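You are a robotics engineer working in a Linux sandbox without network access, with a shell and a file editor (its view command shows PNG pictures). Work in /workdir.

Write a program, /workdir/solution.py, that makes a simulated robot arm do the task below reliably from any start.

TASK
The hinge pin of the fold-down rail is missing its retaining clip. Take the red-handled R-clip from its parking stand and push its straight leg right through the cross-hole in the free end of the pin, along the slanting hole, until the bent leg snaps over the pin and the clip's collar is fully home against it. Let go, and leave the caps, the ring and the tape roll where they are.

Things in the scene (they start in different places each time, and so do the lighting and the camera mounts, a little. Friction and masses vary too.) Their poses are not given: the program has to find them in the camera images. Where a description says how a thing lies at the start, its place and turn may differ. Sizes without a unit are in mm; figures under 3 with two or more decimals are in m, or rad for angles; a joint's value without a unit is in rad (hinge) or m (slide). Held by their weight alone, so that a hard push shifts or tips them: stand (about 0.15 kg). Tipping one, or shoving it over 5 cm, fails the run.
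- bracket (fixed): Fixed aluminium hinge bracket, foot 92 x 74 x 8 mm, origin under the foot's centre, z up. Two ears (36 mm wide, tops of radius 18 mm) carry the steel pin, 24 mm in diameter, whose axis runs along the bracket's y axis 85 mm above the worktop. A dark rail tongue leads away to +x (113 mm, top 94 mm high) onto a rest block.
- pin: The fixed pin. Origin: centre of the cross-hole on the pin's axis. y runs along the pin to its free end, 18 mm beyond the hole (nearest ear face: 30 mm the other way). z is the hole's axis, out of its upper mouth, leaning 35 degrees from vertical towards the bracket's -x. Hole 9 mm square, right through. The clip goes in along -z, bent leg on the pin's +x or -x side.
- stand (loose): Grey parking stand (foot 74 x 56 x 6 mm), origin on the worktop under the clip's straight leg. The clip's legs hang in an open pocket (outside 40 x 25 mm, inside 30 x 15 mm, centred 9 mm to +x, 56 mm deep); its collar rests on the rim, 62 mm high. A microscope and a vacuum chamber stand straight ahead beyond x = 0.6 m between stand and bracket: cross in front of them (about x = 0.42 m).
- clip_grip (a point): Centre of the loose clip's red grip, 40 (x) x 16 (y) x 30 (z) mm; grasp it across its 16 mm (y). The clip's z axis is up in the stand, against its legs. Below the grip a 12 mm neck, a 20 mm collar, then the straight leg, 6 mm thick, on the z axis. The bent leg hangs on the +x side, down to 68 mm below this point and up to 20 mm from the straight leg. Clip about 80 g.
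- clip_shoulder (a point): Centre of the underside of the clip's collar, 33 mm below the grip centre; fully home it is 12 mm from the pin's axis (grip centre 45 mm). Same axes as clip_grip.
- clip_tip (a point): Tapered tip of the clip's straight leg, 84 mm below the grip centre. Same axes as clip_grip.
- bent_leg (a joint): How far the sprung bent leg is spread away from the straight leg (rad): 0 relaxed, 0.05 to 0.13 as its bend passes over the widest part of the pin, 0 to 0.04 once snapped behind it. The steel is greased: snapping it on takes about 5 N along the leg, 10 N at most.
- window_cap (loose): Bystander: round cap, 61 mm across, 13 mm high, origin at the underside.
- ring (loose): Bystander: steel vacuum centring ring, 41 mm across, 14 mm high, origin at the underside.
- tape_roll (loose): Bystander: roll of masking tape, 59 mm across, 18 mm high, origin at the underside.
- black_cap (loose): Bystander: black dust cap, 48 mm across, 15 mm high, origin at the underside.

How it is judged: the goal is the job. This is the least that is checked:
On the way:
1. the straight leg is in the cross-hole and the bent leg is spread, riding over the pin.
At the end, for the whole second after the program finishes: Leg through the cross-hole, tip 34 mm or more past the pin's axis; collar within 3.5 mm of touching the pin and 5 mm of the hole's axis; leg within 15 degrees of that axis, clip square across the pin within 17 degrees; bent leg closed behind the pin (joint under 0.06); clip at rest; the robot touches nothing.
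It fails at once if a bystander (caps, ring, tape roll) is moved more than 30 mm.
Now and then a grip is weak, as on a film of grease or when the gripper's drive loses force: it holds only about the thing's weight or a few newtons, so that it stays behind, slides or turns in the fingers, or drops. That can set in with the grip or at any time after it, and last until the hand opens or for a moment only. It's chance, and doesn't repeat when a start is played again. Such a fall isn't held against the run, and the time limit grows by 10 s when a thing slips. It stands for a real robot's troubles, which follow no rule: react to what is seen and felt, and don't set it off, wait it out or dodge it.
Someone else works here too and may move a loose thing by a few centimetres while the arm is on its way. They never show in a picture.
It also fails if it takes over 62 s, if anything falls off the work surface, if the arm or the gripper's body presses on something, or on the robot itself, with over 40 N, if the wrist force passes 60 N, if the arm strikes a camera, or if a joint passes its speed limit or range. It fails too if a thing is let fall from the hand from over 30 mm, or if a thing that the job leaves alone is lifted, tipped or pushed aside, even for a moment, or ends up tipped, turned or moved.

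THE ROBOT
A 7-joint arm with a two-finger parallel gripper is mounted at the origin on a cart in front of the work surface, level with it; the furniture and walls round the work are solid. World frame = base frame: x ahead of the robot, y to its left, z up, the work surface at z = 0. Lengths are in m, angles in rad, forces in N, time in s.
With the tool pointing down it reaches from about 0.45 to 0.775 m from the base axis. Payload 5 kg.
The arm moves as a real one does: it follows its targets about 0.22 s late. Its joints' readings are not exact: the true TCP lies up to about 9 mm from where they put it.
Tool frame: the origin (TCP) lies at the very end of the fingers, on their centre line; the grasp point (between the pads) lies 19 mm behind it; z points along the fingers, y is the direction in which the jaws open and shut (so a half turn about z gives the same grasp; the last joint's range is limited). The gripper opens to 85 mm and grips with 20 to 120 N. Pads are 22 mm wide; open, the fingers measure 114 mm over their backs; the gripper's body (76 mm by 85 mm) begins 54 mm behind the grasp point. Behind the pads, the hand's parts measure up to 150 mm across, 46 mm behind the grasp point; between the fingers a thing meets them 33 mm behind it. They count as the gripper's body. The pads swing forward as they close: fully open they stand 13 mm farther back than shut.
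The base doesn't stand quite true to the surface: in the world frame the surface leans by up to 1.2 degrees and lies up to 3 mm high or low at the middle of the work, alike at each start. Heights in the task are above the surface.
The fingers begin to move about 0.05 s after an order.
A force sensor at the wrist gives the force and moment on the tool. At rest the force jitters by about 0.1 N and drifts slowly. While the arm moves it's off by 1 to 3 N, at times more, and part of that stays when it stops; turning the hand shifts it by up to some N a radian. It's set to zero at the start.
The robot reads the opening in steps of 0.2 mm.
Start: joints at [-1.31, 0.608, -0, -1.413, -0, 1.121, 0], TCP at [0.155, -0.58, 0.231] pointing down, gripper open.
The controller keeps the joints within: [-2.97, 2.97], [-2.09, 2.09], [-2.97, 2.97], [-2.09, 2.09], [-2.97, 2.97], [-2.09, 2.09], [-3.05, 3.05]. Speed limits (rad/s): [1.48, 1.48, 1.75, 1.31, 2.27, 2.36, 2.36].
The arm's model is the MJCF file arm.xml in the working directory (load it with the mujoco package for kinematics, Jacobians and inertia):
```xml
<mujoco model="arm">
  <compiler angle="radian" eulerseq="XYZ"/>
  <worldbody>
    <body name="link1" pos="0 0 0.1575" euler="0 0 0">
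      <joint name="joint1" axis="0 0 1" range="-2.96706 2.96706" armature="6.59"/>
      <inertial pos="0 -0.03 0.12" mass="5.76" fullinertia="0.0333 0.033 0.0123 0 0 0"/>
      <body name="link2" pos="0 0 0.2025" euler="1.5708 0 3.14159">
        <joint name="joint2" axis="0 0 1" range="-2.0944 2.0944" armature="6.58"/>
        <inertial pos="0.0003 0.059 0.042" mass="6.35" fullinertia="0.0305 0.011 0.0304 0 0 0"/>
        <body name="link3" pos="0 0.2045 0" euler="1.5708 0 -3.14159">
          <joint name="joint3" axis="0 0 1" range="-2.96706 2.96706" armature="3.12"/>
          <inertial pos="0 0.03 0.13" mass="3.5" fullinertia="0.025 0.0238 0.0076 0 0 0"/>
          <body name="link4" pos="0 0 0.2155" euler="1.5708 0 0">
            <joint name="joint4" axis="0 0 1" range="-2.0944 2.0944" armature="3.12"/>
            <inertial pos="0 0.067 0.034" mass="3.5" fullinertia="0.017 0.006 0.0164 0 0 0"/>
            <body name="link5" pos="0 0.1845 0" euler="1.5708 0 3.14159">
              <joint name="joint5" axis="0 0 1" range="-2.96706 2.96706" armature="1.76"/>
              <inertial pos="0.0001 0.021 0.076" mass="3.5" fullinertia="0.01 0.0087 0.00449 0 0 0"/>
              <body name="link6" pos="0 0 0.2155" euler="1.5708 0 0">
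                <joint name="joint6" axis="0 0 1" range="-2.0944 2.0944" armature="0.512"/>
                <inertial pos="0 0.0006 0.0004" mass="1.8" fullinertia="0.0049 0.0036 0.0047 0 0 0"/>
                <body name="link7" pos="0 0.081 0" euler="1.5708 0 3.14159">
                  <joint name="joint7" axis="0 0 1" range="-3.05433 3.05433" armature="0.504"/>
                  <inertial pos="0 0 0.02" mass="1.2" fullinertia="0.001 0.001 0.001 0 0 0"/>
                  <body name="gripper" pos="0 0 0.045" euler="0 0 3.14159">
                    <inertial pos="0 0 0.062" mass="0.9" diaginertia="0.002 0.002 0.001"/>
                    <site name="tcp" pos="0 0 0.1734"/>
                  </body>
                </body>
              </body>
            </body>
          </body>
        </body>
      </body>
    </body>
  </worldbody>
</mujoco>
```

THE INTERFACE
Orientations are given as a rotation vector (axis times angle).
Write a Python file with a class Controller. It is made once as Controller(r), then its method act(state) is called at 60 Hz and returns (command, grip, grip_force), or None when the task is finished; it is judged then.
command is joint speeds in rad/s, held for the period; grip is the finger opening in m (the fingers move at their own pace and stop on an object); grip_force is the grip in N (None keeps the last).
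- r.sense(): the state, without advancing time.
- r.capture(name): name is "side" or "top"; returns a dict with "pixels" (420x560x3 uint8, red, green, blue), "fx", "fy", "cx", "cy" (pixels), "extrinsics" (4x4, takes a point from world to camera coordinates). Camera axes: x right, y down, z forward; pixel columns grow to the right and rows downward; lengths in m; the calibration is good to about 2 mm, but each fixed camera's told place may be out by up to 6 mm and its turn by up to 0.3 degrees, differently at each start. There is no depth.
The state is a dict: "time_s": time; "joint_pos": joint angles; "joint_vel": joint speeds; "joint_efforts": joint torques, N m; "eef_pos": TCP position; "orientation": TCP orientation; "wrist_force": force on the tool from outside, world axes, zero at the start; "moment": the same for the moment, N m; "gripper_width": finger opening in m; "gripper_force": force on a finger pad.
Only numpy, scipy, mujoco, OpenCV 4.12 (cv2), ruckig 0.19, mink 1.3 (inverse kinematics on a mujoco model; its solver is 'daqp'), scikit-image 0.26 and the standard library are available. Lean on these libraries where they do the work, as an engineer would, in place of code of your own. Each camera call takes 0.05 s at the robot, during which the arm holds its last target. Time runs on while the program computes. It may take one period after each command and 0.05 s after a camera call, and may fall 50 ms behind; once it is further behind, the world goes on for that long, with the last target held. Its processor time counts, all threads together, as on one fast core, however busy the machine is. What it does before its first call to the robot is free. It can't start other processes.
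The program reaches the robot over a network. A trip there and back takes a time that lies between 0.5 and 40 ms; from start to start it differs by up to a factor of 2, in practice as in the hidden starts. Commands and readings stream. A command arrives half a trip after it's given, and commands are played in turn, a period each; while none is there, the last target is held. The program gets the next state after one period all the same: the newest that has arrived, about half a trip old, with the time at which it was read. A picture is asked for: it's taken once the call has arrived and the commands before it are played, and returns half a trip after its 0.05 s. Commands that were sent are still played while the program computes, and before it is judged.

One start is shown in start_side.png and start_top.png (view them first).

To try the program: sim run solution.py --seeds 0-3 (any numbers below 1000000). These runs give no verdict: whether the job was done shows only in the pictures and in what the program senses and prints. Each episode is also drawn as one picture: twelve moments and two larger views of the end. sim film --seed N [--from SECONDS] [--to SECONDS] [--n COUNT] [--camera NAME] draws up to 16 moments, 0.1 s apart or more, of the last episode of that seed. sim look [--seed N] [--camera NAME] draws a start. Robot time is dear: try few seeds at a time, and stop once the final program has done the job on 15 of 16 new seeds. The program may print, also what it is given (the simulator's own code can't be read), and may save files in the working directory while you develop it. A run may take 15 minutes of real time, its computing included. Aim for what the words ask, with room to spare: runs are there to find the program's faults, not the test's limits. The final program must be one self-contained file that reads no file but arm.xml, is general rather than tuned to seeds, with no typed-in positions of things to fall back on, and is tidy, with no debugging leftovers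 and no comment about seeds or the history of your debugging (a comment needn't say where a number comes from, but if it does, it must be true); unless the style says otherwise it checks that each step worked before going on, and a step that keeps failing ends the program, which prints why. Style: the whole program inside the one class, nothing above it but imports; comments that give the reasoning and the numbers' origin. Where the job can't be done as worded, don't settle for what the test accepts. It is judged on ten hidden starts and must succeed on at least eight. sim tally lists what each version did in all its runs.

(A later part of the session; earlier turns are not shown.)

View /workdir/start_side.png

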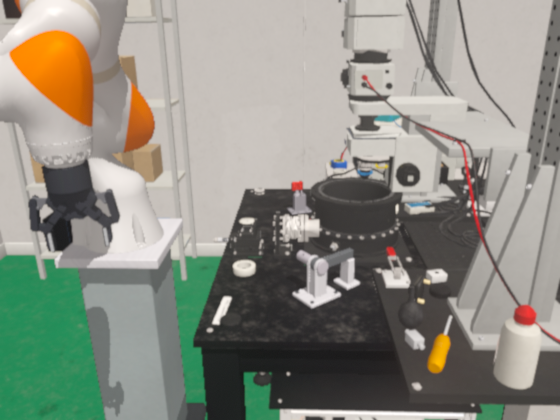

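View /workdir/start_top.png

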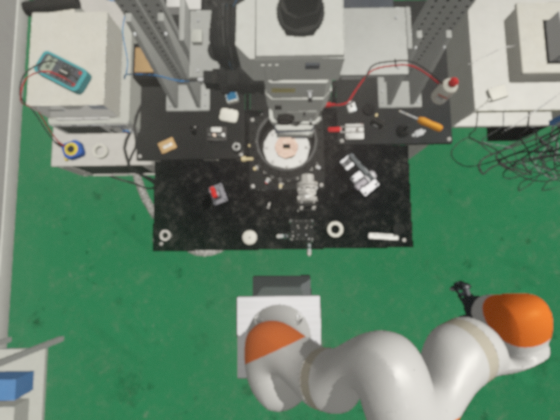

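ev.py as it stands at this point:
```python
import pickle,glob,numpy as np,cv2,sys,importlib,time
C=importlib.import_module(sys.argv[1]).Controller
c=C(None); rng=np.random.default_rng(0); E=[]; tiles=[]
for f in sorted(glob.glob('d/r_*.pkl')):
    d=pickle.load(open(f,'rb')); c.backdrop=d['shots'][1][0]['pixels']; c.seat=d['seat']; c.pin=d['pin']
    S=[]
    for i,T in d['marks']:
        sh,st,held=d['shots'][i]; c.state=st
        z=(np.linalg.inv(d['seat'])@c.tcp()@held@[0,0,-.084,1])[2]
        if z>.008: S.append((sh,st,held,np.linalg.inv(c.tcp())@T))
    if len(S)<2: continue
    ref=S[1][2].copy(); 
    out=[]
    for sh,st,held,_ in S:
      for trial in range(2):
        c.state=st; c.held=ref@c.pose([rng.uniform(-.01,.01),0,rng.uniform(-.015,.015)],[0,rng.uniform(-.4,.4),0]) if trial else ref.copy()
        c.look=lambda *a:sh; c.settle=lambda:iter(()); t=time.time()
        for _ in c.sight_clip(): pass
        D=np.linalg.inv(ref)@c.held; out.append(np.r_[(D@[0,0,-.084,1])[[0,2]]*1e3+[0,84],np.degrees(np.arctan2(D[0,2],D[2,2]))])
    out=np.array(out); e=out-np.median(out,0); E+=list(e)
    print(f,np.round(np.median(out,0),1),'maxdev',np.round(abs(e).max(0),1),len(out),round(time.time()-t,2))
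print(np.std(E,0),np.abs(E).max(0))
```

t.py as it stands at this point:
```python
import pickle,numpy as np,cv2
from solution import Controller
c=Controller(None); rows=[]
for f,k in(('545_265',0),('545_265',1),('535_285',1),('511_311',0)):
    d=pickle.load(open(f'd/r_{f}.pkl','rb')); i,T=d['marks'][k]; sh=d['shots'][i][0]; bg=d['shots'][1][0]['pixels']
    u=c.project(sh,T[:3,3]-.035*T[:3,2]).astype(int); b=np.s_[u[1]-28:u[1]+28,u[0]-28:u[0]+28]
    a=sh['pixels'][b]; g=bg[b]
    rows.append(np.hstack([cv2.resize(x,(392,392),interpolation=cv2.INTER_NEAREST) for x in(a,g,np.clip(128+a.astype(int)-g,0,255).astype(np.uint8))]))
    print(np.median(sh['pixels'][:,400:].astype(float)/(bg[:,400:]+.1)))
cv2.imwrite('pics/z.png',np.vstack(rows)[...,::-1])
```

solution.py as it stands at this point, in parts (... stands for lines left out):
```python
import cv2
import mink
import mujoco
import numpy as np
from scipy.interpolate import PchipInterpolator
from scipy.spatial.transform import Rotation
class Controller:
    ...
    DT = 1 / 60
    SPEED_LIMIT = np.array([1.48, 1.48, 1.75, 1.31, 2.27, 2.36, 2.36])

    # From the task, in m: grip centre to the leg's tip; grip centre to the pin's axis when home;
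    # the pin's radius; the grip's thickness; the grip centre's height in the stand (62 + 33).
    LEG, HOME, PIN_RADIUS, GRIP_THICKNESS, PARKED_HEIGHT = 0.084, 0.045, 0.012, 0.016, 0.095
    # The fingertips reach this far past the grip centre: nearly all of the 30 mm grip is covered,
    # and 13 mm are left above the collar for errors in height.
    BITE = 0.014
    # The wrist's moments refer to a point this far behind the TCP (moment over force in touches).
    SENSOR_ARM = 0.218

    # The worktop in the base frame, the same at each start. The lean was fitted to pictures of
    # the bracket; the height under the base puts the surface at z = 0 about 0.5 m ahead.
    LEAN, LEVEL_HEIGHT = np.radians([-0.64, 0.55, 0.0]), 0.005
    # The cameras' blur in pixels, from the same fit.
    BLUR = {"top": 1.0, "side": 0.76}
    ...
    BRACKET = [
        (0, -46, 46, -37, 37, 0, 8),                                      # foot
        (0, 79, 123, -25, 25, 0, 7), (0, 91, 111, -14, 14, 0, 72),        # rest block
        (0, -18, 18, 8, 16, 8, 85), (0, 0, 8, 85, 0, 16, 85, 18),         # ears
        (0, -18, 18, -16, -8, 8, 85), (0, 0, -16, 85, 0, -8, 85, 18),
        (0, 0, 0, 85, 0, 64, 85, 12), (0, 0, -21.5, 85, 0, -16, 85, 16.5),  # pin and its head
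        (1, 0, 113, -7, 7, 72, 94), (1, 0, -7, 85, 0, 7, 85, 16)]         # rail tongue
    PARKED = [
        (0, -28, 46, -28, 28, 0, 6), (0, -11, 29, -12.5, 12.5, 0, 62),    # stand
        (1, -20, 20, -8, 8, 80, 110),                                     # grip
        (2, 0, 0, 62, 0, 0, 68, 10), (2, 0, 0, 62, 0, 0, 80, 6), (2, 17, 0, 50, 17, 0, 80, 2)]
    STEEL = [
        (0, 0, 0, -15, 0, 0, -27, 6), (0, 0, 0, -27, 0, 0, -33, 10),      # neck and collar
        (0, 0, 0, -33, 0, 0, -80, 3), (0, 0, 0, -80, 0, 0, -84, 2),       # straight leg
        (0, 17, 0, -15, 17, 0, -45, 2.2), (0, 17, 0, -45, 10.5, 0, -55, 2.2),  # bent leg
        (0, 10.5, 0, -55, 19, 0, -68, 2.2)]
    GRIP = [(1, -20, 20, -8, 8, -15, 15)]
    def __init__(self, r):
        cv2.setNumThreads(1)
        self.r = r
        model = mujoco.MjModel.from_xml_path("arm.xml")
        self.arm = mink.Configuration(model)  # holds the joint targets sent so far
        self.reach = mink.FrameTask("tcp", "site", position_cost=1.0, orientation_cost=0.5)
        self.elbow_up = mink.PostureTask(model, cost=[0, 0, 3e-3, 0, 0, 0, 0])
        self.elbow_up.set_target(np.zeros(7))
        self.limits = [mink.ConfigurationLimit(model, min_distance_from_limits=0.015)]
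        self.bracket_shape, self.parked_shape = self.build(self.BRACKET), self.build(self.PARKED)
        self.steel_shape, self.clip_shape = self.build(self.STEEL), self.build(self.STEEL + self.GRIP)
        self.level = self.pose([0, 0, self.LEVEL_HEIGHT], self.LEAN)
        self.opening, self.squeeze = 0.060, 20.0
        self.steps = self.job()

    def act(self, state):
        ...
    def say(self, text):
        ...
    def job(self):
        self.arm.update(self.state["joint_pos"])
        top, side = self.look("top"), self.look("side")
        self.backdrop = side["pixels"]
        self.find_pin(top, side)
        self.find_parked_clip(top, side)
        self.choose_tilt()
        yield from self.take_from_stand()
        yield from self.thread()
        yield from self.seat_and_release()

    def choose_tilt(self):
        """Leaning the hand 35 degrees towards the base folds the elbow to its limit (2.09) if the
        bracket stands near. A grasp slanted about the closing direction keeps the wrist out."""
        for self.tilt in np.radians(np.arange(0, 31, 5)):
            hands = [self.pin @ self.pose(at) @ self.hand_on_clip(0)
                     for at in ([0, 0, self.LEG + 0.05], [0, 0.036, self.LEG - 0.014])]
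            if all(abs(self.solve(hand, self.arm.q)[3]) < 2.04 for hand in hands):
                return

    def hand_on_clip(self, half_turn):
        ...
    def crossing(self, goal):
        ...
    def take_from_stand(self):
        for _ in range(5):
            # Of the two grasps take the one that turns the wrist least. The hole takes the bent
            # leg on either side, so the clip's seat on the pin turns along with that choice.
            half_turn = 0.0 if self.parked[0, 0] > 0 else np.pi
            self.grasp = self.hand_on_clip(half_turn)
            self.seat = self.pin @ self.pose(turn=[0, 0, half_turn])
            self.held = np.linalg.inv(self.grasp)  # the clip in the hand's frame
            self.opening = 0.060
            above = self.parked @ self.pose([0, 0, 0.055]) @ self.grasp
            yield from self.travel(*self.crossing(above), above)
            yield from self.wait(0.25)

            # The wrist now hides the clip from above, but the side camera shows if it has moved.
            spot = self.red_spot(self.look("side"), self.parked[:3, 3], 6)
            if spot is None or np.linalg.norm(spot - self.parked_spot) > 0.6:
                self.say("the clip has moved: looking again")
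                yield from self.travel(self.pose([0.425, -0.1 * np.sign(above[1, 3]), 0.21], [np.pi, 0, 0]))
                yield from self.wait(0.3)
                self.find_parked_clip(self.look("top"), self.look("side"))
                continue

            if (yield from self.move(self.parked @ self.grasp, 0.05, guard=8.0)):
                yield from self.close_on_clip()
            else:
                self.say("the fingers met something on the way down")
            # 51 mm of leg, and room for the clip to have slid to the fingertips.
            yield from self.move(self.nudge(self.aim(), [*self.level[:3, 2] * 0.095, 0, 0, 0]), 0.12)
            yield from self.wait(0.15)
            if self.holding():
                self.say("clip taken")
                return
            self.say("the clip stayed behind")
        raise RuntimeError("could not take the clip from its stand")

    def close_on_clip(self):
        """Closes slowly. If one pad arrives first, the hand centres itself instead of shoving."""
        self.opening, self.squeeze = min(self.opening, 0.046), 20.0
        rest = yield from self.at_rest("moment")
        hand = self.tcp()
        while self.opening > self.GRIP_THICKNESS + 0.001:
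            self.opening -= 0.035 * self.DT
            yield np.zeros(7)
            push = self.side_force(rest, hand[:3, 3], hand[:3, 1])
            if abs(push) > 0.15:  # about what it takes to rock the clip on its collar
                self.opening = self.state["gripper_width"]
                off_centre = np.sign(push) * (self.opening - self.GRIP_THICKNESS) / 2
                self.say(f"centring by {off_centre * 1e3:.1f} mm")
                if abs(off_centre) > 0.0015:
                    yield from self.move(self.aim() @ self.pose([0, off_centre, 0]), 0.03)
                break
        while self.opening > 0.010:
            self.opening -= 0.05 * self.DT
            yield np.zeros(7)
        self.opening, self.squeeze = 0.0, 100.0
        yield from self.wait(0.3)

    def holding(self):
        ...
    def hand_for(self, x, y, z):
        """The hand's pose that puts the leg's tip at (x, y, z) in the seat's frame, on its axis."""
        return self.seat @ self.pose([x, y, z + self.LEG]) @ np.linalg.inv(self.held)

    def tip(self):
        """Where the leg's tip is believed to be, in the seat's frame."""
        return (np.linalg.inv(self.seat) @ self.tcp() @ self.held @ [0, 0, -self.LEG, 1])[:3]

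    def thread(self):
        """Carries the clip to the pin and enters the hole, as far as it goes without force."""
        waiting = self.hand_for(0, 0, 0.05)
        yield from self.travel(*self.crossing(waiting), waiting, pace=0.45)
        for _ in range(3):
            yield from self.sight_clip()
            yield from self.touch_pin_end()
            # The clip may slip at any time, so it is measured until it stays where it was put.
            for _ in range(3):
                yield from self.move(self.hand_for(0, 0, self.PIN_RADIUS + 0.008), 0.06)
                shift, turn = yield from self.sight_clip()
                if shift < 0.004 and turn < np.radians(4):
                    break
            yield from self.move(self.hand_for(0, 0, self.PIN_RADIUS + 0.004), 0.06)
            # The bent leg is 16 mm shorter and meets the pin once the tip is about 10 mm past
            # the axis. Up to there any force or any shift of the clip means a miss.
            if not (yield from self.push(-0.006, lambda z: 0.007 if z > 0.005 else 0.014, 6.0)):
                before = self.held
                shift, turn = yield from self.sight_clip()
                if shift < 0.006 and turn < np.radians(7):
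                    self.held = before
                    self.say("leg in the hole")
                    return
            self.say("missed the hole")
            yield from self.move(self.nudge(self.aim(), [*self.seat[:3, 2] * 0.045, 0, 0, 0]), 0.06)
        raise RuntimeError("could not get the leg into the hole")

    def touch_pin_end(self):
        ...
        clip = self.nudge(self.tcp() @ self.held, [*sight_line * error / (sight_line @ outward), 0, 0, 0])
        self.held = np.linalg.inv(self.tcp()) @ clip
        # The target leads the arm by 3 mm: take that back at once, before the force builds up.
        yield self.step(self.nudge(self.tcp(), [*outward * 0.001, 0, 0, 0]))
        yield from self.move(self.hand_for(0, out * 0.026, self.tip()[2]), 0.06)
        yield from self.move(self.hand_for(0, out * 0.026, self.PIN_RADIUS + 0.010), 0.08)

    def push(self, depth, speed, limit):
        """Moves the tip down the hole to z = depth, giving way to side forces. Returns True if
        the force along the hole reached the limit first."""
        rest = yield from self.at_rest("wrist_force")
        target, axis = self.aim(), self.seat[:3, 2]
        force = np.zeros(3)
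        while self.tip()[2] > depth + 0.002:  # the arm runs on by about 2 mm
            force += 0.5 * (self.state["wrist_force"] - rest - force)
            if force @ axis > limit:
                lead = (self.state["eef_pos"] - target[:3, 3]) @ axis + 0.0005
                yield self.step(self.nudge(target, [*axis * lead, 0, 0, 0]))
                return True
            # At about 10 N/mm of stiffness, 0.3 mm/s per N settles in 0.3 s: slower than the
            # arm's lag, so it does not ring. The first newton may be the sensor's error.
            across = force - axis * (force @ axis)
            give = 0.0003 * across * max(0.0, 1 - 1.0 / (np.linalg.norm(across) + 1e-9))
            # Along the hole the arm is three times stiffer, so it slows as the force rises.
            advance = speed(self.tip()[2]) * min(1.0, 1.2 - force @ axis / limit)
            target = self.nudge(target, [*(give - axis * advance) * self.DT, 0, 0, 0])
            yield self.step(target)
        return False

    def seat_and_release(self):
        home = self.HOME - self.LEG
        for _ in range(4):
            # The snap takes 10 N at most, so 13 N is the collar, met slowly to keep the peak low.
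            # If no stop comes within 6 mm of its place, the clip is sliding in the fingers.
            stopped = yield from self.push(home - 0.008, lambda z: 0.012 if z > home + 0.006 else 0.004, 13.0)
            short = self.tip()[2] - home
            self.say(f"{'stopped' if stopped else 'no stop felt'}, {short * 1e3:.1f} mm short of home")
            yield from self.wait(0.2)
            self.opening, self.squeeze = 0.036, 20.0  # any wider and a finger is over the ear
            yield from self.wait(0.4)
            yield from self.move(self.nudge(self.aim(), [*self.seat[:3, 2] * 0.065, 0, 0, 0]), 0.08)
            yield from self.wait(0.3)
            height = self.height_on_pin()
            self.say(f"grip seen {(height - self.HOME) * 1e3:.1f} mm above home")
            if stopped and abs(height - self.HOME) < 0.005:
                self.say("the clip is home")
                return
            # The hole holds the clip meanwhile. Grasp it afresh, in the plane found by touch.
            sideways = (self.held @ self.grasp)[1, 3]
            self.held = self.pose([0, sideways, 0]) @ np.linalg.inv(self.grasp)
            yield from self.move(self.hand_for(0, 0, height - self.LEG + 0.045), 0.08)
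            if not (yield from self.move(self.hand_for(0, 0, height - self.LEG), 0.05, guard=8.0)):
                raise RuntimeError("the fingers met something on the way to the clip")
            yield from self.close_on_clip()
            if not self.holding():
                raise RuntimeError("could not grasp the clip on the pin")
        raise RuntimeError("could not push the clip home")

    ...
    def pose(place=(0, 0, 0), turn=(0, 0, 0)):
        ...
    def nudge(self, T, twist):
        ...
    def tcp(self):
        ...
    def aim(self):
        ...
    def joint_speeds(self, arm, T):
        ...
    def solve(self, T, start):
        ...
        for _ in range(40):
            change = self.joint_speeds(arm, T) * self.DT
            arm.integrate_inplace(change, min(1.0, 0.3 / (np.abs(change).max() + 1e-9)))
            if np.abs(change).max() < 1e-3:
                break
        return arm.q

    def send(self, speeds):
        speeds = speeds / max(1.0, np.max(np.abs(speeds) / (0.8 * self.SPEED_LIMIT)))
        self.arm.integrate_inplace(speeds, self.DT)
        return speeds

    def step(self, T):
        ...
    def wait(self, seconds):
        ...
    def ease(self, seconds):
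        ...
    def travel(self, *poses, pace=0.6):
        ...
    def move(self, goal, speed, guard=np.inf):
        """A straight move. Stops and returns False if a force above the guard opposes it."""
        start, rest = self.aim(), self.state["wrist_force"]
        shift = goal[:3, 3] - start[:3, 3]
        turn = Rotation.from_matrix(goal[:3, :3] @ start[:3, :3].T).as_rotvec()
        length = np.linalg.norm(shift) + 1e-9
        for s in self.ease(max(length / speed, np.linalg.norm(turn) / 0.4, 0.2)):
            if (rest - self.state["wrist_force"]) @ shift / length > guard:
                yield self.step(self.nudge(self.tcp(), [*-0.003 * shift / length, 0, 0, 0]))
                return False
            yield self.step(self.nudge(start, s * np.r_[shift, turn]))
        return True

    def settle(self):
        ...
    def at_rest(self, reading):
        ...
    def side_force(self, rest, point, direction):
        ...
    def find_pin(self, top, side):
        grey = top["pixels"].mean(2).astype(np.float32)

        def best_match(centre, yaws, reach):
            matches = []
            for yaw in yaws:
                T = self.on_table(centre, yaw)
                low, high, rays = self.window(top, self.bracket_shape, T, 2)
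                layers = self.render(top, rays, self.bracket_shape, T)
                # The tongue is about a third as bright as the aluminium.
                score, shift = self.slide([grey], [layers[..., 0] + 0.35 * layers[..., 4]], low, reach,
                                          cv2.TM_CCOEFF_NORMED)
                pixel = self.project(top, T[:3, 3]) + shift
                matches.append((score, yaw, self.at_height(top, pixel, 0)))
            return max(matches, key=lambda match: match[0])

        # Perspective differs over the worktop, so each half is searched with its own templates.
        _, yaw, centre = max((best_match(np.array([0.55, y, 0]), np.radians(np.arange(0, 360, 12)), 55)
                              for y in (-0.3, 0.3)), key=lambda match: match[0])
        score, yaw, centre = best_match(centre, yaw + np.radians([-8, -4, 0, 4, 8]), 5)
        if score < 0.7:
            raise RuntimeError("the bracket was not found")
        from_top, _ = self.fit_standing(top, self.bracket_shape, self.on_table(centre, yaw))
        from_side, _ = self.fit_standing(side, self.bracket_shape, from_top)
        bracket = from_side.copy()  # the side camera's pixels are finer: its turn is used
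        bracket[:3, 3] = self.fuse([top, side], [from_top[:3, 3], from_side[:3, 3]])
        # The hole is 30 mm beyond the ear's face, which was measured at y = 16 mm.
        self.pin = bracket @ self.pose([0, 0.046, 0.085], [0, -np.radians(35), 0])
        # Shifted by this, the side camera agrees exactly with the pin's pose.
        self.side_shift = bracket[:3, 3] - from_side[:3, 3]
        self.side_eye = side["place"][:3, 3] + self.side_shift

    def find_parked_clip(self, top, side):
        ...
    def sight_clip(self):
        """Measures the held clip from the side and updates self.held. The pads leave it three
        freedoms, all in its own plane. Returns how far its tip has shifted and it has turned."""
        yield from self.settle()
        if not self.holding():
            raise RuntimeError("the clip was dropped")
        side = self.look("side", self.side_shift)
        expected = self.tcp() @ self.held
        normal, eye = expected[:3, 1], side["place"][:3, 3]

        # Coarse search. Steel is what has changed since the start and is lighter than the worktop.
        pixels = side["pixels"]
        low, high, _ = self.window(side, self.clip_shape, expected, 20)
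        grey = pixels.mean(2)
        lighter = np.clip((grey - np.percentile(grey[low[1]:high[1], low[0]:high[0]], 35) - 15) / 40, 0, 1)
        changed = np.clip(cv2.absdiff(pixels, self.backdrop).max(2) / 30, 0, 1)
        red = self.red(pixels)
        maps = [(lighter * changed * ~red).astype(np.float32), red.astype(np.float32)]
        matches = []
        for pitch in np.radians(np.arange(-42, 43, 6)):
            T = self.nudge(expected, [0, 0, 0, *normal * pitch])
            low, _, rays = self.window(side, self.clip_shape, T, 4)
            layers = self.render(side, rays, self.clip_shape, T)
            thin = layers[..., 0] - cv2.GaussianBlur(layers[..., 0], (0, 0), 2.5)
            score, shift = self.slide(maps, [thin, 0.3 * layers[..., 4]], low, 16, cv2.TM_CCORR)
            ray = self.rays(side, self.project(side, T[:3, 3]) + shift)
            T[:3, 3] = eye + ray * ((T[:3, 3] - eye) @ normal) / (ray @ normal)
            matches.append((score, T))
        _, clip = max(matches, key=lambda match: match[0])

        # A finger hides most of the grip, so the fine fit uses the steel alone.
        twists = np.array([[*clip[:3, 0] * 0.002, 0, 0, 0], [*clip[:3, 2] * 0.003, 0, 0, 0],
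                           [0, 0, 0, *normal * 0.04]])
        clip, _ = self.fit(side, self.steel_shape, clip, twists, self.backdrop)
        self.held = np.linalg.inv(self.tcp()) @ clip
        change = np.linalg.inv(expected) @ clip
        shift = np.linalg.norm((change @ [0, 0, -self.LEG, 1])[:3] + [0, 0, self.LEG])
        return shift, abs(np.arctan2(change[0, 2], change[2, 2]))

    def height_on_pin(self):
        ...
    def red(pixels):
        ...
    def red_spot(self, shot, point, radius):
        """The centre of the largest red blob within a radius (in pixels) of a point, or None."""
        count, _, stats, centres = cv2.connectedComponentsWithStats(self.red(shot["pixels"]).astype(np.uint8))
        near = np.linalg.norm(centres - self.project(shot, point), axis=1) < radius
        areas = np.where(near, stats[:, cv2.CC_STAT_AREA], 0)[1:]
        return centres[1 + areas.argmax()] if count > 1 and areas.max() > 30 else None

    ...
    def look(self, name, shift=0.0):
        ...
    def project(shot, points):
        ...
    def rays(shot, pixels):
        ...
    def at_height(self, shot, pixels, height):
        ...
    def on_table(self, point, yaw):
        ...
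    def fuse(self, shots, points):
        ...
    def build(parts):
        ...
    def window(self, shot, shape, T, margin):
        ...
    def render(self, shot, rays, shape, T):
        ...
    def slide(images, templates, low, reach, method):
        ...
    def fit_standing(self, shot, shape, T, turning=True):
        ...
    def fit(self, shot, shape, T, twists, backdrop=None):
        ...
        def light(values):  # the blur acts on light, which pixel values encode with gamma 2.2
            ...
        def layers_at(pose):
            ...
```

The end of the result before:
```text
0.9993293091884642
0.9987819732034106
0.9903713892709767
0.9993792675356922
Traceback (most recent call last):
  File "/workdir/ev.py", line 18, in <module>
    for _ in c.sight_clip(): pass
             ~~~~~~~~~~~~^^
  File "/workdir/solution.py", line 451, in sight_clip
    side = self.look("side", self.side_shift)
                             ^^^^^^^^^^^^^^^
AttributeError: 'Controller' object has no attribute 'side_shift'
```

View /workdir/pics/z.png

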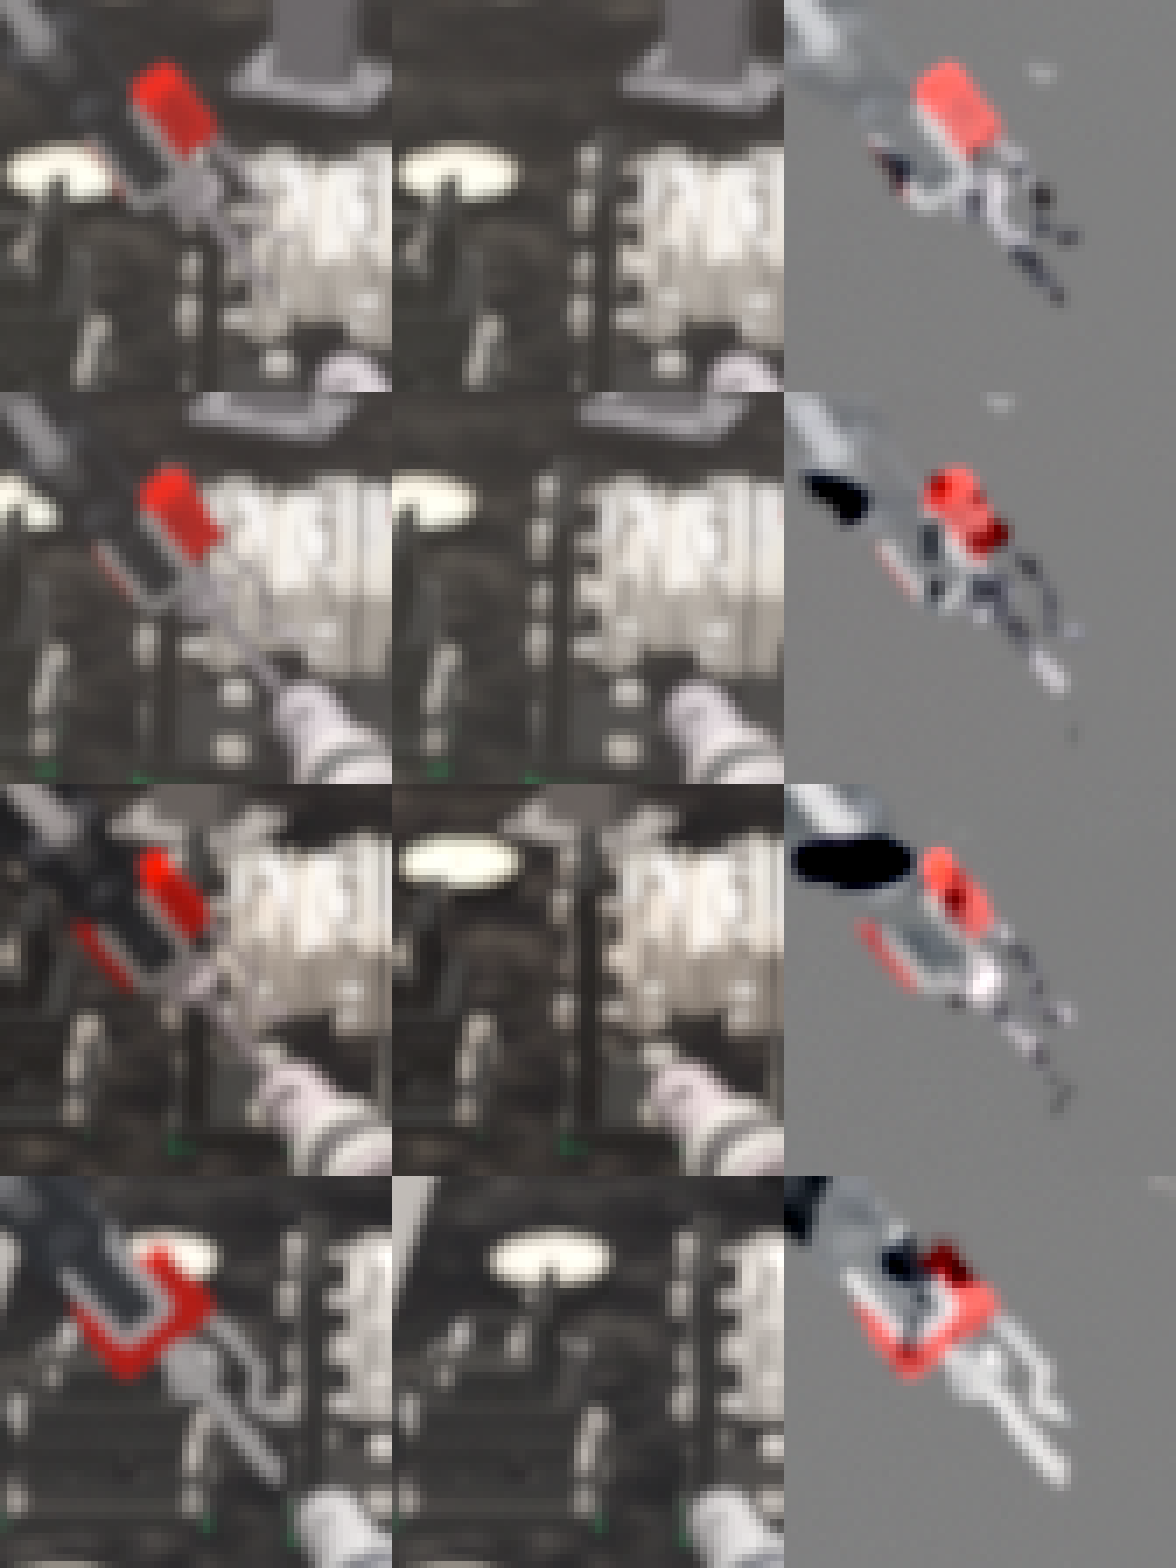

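```bash
cd /workdir; python - <<'E'
s=open('solution.py').read()
a=s.index("    def thread(self):"); b=s.index("    def push(self")
s=s[:a]+'''    def vantage(self, height):
        """A pose near the pin, the tip at least this high on the hole's axis, where the side
        camera sees the steel against a dark background."""
        grey = self.backdrop["pixels"].mean(2)
        options = []
        for x in np.arange(-0.06, 0.061, 0.015):
            for z in (height, height + 0.02):
                hand = self.hand_for(x, 0, z)
                low, high, rays = self.window(self.backdrop, self.steel_shape, hand @ self.held, 6)
                cover = self.render(self.backdrop, rays, self.steel_shape, hand @ self.held)[..., 0]
                behind = np.average(grey[low[1]:high[1], low[0]:high[0]], weights=cv2.GaussianBlur(cover, (0, 0), 2))
                # Errors only cancel nearby: 10 mm of detour must gain 3 grey levels.
                options.append((behind + 300 * np.hypot(x, z - height), hand))
        for _, hand in sorted(options, key=lambda option: option[0]):
            if self.reachable(hand):
                return hand
        raise RuntimeError("the pin is out of reach")

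    def thread(self):
        """Carries the clip to the pin and enters the hole, as far as it goes without force."""
        waiting = self.vantage(0.05)  # high enough for a clip that has slid to the fingertips
        yield from self.travel(*self.crossing(waiting), waiting, pace=0.45)
        yield from self.sight_clip()
        yield from self.touch_pin_end()
        for _ in range(4):
            # The clip may slip at any time, so it is measured until it stays where it was put.
            for _ in range(3):
                yield from self.move(self.vantage(self.PIN_RADIUS + 0.012), 0.06)
                if (yield from self.sight_clip()) < 0.003:
                    break
            yield from self.move(self.hand_for(0, 0, self.PIN_RADIUS + 0.012), 0.06)
            yield from self.move(self.hand_for(0, 0, self.PIN_RADIUS + 0.004), 0.04)
            # The bent leg is 16 mm shorter and meets the pin once the tip is about 10 mm past
            # the axis. Up to there, a force along the leg means a miss.
            blocked = yield from self.push(-0.006, lambda z: 0.007 if z > 0.005 else 0.014, 6.0)
            if not blocked:
                # A weakly held clip gives way instead. But only inside the hole does the leg
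                # find a wall along the pin, within its 3 mm of play.
                entered = self.aim()
                wall = yield from self.feel(self.pin[:3, 1], self.pin[:3, 3], 0.005, 0.006)
                yield from self.move(entered, 0.03)
                if wall is not None:
                    self.say("leg in the hole")
                    return
            self.say("missed the hole")
            yield from self.move(self.nudge(self.aim(), [*self.seat[:3, 2] * 0.045, 0, 0, 0]), 0.06)
            yield from self.move(self.vantage(0.04), 0.06)
            yield from self.sight_clip()
            yield from self.touch_pin_end()
        raise RuntimeError("could not get the leg into the hole")

    def touch_pin_end(self):
        """Feels for the pin's end face with the side of the leg, and corrects self.held by it."""
        outward = self.pin[:3, 1]
        out = outward @ self.seat[:3, 1]  # +1 or -1: the way to the free end in the seat's frame
        # 18 mm of pin, 3 mm of leg and 15 mm for the errors of camera and arm.
        yield from self.move(self.hand_for(0, out * 0.036, 0.025), 0.08)
        if not (yield from self.move(self.hand_for(0, out * 0.036, -0.014), 0.06, guard=8.0)):
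            raise RuntimeError("the clip met something beside the pin")
        end = self.pin[:3, 3] + 0.018 * outward
        tip = yield from self.feel(-outward, end, 0.032, 0.012)
        if tip is None:
            raise RuntimeError("the pin's end was not where the cameras put it")
        error = 0.021 - out * tip[1]
        self.say(f"pin's end felt {error * 1e3:.1f} mm off")
        # The side camera's measurement holds anywhere along its line of sight.
        sight_line = end - self.backdrop["place"][:3, 3]
        clip = self.nudge(self.tcp() @ self.held, [*sight_line * error / (sight_line @ outward), 0, 0, 0])
        self.held = np.linalg.inv(self.tcp()) @ clip
        yield from self.move(self.hand_for(0, out * 0.026, self.tip()[2]), 0.06)
        yield from self.move(self.hand_for(0, out * 0.026, self.PIN_RADIUS + 0.012), 0.08)

    def feel(self, direction, point, distance, speed):
        """Moves sideways until the leg touches something near a point. Returns self.tip() at the
        touch, or None if there was none within the distance."""
        rest = yield from self.at_rest("moment")
        start = target = self.aim()
        while (self.state["eef_pos"] - start[:3, 3]) @ direction < distance:
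            if self.side_force(rest, point, -direction) > 0.4:
                tip = self.tip()
                # The target leads the arm: take that back at once, before the force builds up.
                yield self.step(self.nudge(self.tcp(), [*-direction * 0.001, 0, 0, 0]))
                return tip
            target = self.nudge(target, [*direction * speed * self.DT, 0, 0, 0])
            yield self.step(target)
        return None

'''+s[b:]
s=s.replace('''        self.backdrop = side["pixels"]
''','')
s=s.replace('''        self.side_eye = side["place"][:3, 3] + self.side_shift
''','''        self.backdrop = dict(side, place=self.nudge(side["place"], [*self.side_shift, 0, 0, 0]))
''')
s=s.replace("cv2.absdiff(pixels, self.backdrop)",'cv2.absdiff(pixels, self.backdrop["pixels"])').replace("clip, twists, self.backdrop)",'clip, twists, self.backdrop["pixels"])')
s=s.replace('''        change = np.linalg.inv(expected) @ clip
        shift = np.linalg.norm((change @ [0, 0, -self.LEG, 1])[:3] + [0, 0, self.LEG])
        return shift, abs(np.arctan2(change[0, 2], change[2, 2]))
''','''        return np.linalg.norm((clip - expected) @ [0, 0, -self.LEG, 1])
''').replace("Returns how far its tip has shifted and it has turned.","Returns how far its tip has shifted.")
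s=s.replace('''            if all(abs(self.solve(hand, self.arm.q)[3]) < 2.04 for hand in hands):
                return
''','''            if all(self.reachable(hand, 0.05) for hand in hands):
                return
''')
s=s.replace('''    def send(self''','''    def reachable(self, T, margin=0.025):
        arm = mink.Configuration(self.arm.model, self.solve(T, self.arm.q))
        miss = np.abs(arm.get_transform_frame_to_world("tcp", "site").as_matrix() - T).max()
        return miss < 0.003 and np.all(np.abs(arm.q) < arm.model.jnt_range[:, 1] - margin)

    def send(self''')
open('solution.py','w').write(s)
e=open('ev.py').read().replace("c.backdrop=d['shots'][1][0]['pixels'];","c.backdrop=d['shots'][1][0]; c.side_shift=0;")
open('ev.py','w').write(e)
E
export OMP_NUM_THREADS=1; python ev.py solution; python - <<'E'
import pickle,glob,numpy as np
for f in sorted(glob.glob('/workdir/d/r_*.pkl')):
    L=pickle.load(open(f,'rb'))['log']; g=L[:,11]; i=np.flatnonzero(g>80); print(f,np.round(g[i[0]:i[-1]].min(),1))
E
cat solution.py dbg.txt > dev.py; sim run dev.py --seeds 4-5 | grep -v -e printed -e drawn
```

```text
d/r_434_298.pkl [-0.2  0.5 -0.3] maxdev [0.3 0.7 0.7] 4 0.13
d/r_435_299.pkl [-0.1  0.3  0.1] maxdev [0.3 0.4 1.1] 4 0.09
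d/r_456_366.pkl [-0.1  0.1  0. ] maxdev [0.1 0.  0.1] 4 0.11
d/r_466_375.pkl [-0.3  0.7  1. ] maxdev [0.5 0.5 1.4] 4 0.09
d/r_482_325.pkl [ 0.  -0.1  0.2] maxdev [0.2 0.4 0.3] 4 0.1
d/r_490_371.pkl [-0.1  0.6  0.1] maxdev [0.2 0.1 1.1] 4 0.13
d/r_493_259.pkl [-0.4 -0.4  0.1] maxdev [0.2 0.6 0.3] 4 0.09
d/r_502_258.pkl [-0.4  1.   0.2] maxdev [0.1 0.4 0.3] 4 0.11
d/r_508_325.pkl [-0.   0.1  0. ] maxdev [0.1 0.1 0.2] 4 0.08
d/r_511_311.pkl [-0.   0.  -0.2] maxdev [0.3 0.3 0.1] 4 0.09
d/r_529_356.pkl [-0.2  0.8  0. ] maxdev [0.3 0.5 0.5] 4 0.07
d/r_535_285.pkl [-0.5  0.8  0.8] maxdev [0.6 1.1 1.1] 12 0.09
d/r_545_265.pkl [-0.1  2.5 -0.7] maxdev [1.  3.8 2.8] 12 0.08
[0.30063211 1.04761562 0.59805117] [0.98024974 3.81950156 2.78384589]
/workdir/d/r_434_298.pkl 92.4
/workdir/d/r_435_299.pkl 97.3
/workdir/d/r_456_366.pkl 97.3
/workdir/d/r_466_375.pkl 88.8
/workdir/d/r_482_325.pkl 87.2
/workdir/d/r_490_371.pkl 88.2
/workdir/d/r_493_259.pkl 97.3
/workdir/d/r_502_258.pkl 97.3
/workdir/d/r_508_325.pkl 92.7
/workdir/d/r_511_311.pkl 5.4
/workdir/d/r_529_356.pkl 90.5
/workdir/d/r_535_285.pkl 87.6
/workdir/d/r_545_265.pkl 90.1
seed 4: ran (31.01 s, 0.29 s of it while the program computed)
  peaks (forces smoothed over 0.04 s; joint_speed as a share of its limit): {'wrist_N': 22.79, 'joint_speed': 0.62}
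            pin [ 0.546 -0.265  0.087] yaw 17 clip [0.515 0.272 0.091] tilt 0
      6.3 s  centring by -6.8 mm
      8.2 s  clip taken
            sight dtip [0.8 0.  6.1] pitch 0.4 tip [-44.3   0.5  56.2]
     17.2 s  pin's end felt 5.2 mm off
            sight dtip [-0.9  0.   0.3] pitch 0.3 tip [-45.5   0.2  24.2]
     24.4 s  leg in the hole
     27.9 s  stopped, 0.6 mm short of home
     29.6 s  grip seen 0.8 mm above home
     29.6 s  the clip is home
             d/r_545_265.pkl
seed 5: ran (29.71 s, 0.31 s of it while the program computed)
  peaks (forces smoothed over 0.04 s; joint_speed as a share of its limit): {'wrist_N': 20.37, 'joint_speed': 0.63}
            pin [ 0.535 -0.286  0.088] yaw 25 clip [0.465 0.215 0.093] tilt 0
      6.2 s  centring by -6.8 mm
      8.1 s  clip taken
            sight dtip [0.2 0.  4.5] pitch 0.0 tip [-15.    0.5  54.5]
     16.8 s  pin's end felt 5.6 mm off
            sight dtip [-0.7  0.   2. ] pitch 0.2 tip [-30.3   0.3  26. ]
     23.5 s  leg in the hole
     26.6 s  stopped, 2.3 mm short of home
     28.3 s  grip seen 1.8 mm above home
     28.3 s  the clip is home
             d/r_535_285.pkl
2 run
```

```bash
cd /workdir; cat > t.py <<'E'
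import pickle,glob,numpy as np,cv2
exec(open('rv.py').read().split('rows=[]')[0])
rows=[]
for f in sorted(glob.glob('d/r_*.pkl')):
    d=pickle.load(open(f,'rb')); L=d['log']; i=np.argmax(L[:,11]>80); l=L[i-90:i+15]
    m=l[:,7:10]-l[:10,7:10].mean(0)
    rows.append(plot(l[:,0],[(f[4:11]+str([t for _,t in d['msgs'] if 'centr' in t]),np.c_[np.clip(m[:,:2],-.15,.15),(l[:,10]-.03)*10])],H=220,W=500))
while len(rows)%3: rows.append(rows[0]*0)
cv2.imwrite('pics/z.png',np.vstack([np.hstack(rows[i:i+3]) for i in range(0,len(rows),3)]))
E
python t.py
```

View /workdir/pics/z.png

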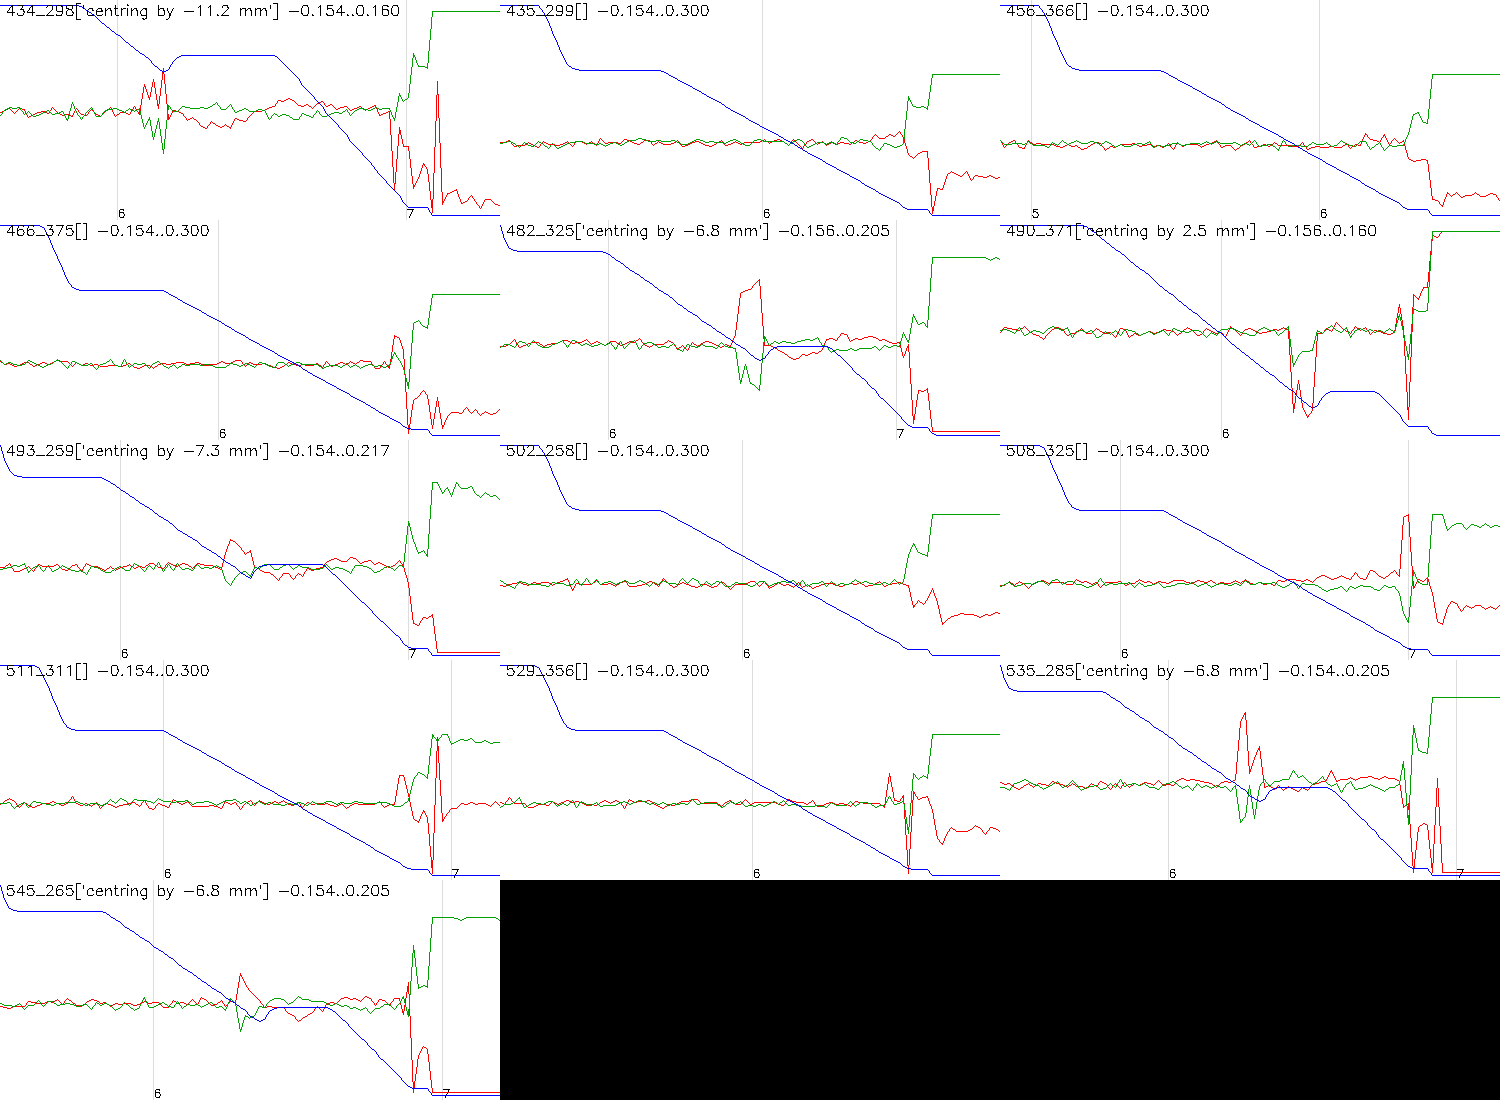

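```bash
cd /workdir; python - <<'E'
s=open('solution.py').read()
def rep(a,b):
    global s
    assert s.count(a)==1,a
    s=s.replace(a,b)
a=s.index("            if (yield from self.move(self.parked @ self.grasp"); b=s.index("    def close_on_clip")
s=s[:a]+'''            if not (yield from self.move(self.parked @ self.grasp, 0.05, guard=8.0)):
                self.say("the fingers met something on the way down")
            elif (yield from self.lift_clip()):
                self.say("clip taken")
                return
            self.opening, self.squeeze = self.OPEN, 20.0
            yield from self.wait(0.4)
            yield from self.move(above, 0.08)
        raise RuntimeError("could not take the clip from its stand")

    def lift_clip(self):
        """Grips the parked clip and draws it out. Returns False if it does not come along."""
        yield from self.close_on_clip()
        if not self.holding() or self.state["gripper_force"] < 0.5 * self.squeeze:
            self.say("the grip did not take")
            return False
        gripped, up = self.aim(), self.level[:3, 2]
        before = self.red_spot(self.look("side"), self.parked[:3, 3], 12)

        # Look after 25 mm, while the pocket would still catch the clip.
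        yield from self.move(self.nudge(gripped, [*up * 0.025, 0, 0, 0]), 0.06)
        yield from self.settle()
        side, lifted = self.look("side"), self.parked[:3, 3] + up * 0.025
        after = self.red_spot(side, lifted, 16)
        rise = self.project(side, lifted) - self.project(side, self.parked[:3, 3])
        share = 0.0 if before is None or after is None else (after - before) @ rise / (rise @ rise)
        if share < 0.7:
            self.say("the clip slides in the fingers")
            # Set it down again: it is only as high as it has risen.
            yield from self.move(self.nudge(gripped, [*up * 0.025 * (1 - max(share, 0.0)), 0, 0, 0]), 0.04)
            return False

        # 51 mm of leg, and room for the clip to slide to the fingertips.
        yield from self.move(self.nudge(gripped, [*up * 0.095, 0, 0, 0]), 0.1)
        yield from self.wait(0.15)
        if not self.holding():
            self.say("the clip fell back")
        return self.holding()

'''+s[b:]
rep("self.opening, self.squeeze = 0.060, 20.0","self.opening, self.squeeze = self.OPEN, 20.0")
rep("            self.opening = 0.060\n","")
rep("    # The wrist's moments refer","    # The opening for the approach leaves 25 mm on each side of the grip.\n    OPEN = 0.066\n    # The wrist's moments refer")
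rep("min(self.opening, 0.046), 20.0","min(self.opening, 0.052), 20.0")
rep('''        self.opening, self.squeeze = 0.0, 100.0
        yield from self.wait(0.3)
''','''        self.opening = 0.0
        for self.squeeze in np.linspace(20, 100, 12):  # a step would jolt the stand
            yield np.zeros(7)
        yield from self.wait(0.15)
''')
a=s.index("    def thread(self):"); b=s.index("    def touch_pin_end")
s=s[:a]+'''    def thread(self):
        """Carries the clip to the pin and gets its leg into the hole."""
        waiting = self.vantage(0.05)  # high enough for a clip that has slid to the fingertips
        yield from self.travel(*self.crossing(waiting), waiting, pace=0.45)
        for _ in range(3):
            yield from self.sight_clip()
            if not (yield from self.touch_pin_end()):
                self.say("the pin's end was not felt where it should be")
            elif not (yield from self.enter_hole()):
                self.say("missed the hole")
            else:
                self.say("leg in the hole")
                return
            yield from self.move(self.hand_for(*self.tip()[:2], 0.04), 0.06)
            yield from self.move(self.vantage(0.04), 0.06)
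        raise RuntimeError("could not get the leg into the hole")

    def enter_hole(self):
        """Enters the hole as far as that takes no force. Returns whether the leg is in it."""
        # The touch may have turned the clip, so it is measured until it stays where it was put.
        for _ in range(3):
            yield from self.move(self.vantage(self.PIN_RADIUS + 0.012), 0.06)
            if (yield from self.sight_clip()) < 0.003:
                break
        yield from self.move(self.hand_for(0, 0, self.PIN_RADIUS + 0.012), 0.06)
        yield from self.move(self.hand_for(0, 0, self.PIN_RADIUS + 0.004), 0.04)
        # The bent leg is 16 mm shorter and meets the pin once the tip is about 10 mm past the
        # axis. Up to there, a force along the leg means a miss. Slow while the tip might strike.
        if (yield from self.push(-0.006, lambda z: 0.007 if z > 0.005 else 0.014, 6.0)):
            return False
        # A weakly held clip gives way instead. But only inside the hole does the leg find a wall
        # when it moves along the pin, within its 3 mm of play.
        entered = self.aim()
        wall = yield from self.feel(self.pin[:3, 1], self.pin[:3, 3], 0.005, 0.006)
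        yield from self.move(entered, 0.03)
        return wall is not None

'''+s[b:]
rep('''            raise RuntimeError("the clip met something beside the pin")''','''            return False''')
rep('''            raise RuntimeError("the pin's end was not where the cameras put it")''','''            return False''')
rep('''self.hand_for(0, out * 0.026, self.PIN_RADIUS + 0.012), 0.08)
''','''self.hand_for(0, out * 0.026, self.PIN_RADIUS + 0.012), 0.08)
        return True
''')
rep("0.012 if z > home + 0.006 else 0.004","0.012 if z > home + 0.008 else 0.004")
rep('''        """The centre of the largest red blob within a radius (in pixels) of a point, or None."""''','''        """The joint centre of the red blobs within a radius (in pixels) of a point, or None."""''')
rep("return centres[1 + areas.argmax()] if count > 1 and areas.max() > 30 else None","return np.average(centres[1:], axis=0, weights=areas) if areas.sum() > 8 else None")
rep('count, _, stats, centres = cv2.connectedComponentsWithStats(self.red(shot','_, _, stats, centres = cv2.connectedComponentsWithStats(self.red(shot')
open('solution.py','w').write(s)
E
cat > fault.txt <<'E'

Dbg = Controller
class Controller(Dbg):
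    n_grip=0; n_push=0; n_enter=0; loose=False
    def find_parked_clip(s,t,d):
        super().find_parked_clip(t,d)
        if 'moved' in FAULTS and s.state['time_s']<1: s.parked_spot=s.parked_spot+3
    def close_on_clip(s):
        yield from super().close_on_clip(); s.n_grip+=1
        if 'stay' in FAULTS and s.n_grip==1: s.loose=True
    def sight_clip(s):
        r=yield from super().sight_clip(); s.n_enter+=1
        if 'miss' in FAULTS and s.n_enter==2: s.held=s.held@s.pose([MISS,0,0]); return 0
        return r
    def push(s,depth,sp,lim):
        if 'weak' in FAULTS and lim>10:
            s.n_push+=1
            if s.n_push==1: s.loose=True
        return (yield from super().push(depth,sp,lim))
    def act(s,st):
        o=super().act(st)
        if s.opening>.03: s.loose=False
        return (o[0],.0175,o[2]) if o and s.loose else o
E
(cat solution.py dbg.txt; echo "FAULTS=['moved','stay','weak']"; cat fault.txt) > f1.py; (cat solution.py dbg.txt; echo "FAULTS=['miss'];MISS=.007"; cat fault.txt) > f2.py
sim run f1.py --seeds 13 | grep -v -e printed;  sim run f2.py --seeds 14 | grep -v -e printed
```

```text
seed 13: ran (49.48 s, 0.31 s of it while the program computed)
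  peaks (forces smoothed over 0.04 s; joint_speed as a share of its limit): {'wrist_N': 27.4, 'joint_speed': 0.65}
            pin [ 0.557 -0.252  0.088] yaw 23 clip [0.483 0.335 0.091] tilt 0
      4.3 s  the clip has moved: looking again
     10.8 s  centring by -3.3 mm
     12.6 s  the clip slides in the fingers
     17.3 s  centring by -2.6 mm
     19.9 s  clip taken
            sight dtip [0.9 0.  1.7] pitch 0.6 tip [-44.3   0.5  51.8]
     28.9 s  pin's end felt 4.1 mm off
            sight dtip [-0.2  0.   0.8] pitch 0.2 tip [-44.9   0.2  44.6]
     36.1 s  leg in the hole
     41.6 s  no stop felt, -6.1 mm short of home
     43.3 s  grip seen -0.1 mm above home
     46.4 s  stopped, -0.2 mm short of home
     48.1 s  grip seen -0.3 mm above home
     48.1 s  the clip is home
             d/r_556_252.pkl
seed 13 drawn, picture: /workdir/pics/film_29_13.png
1 run
seed 14: ran (40.15 s, 0.39 s of it while the program computed)
  peaks (forces smoothed over 0.04 s; joint_speed as a share of its limit): {'wrist_N': 17.06, 'joint_speed': 0.59}
            pin [ 0.45  -0.416  0.089] yaw 44 clip [0.444 0.182 0.092] tilt 0
      6.4 s  centring by 2.5 mm
      9.1 s  clip taken
            sight dtip [5.4 0.  4.8] pitch 1.5 tip [35.4  0.4 54.6]
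     17.5 s  pin's end felt 6.0 mm off
            sight dtip [ 0.9 -0.  -0.8] pitch -0.8 tip [30.6  0.3 23.2]
     21.7 s  missed the hole
            sight dtip [-7.4 -0.   1.4] pitch -0.3 tip [22.2 -0.  41.4]
     26.4 s  pin's end felt -0.0 mm off
            sight dtip [ 0.5 -0.  -1.7] pitch 0.8 tip [30.1  0.3 22.3]
     33.1 s  leg in the hole
     37.0 s  stopped, 0.6 mm short of home
     38.8 s  grip seen 0.9 mm above home
     38.8 s  the clip is home
             d/r_449_415.pkl
seed 14 drawn, picture: /workdir/pics/film_30_14.png
1 run
```

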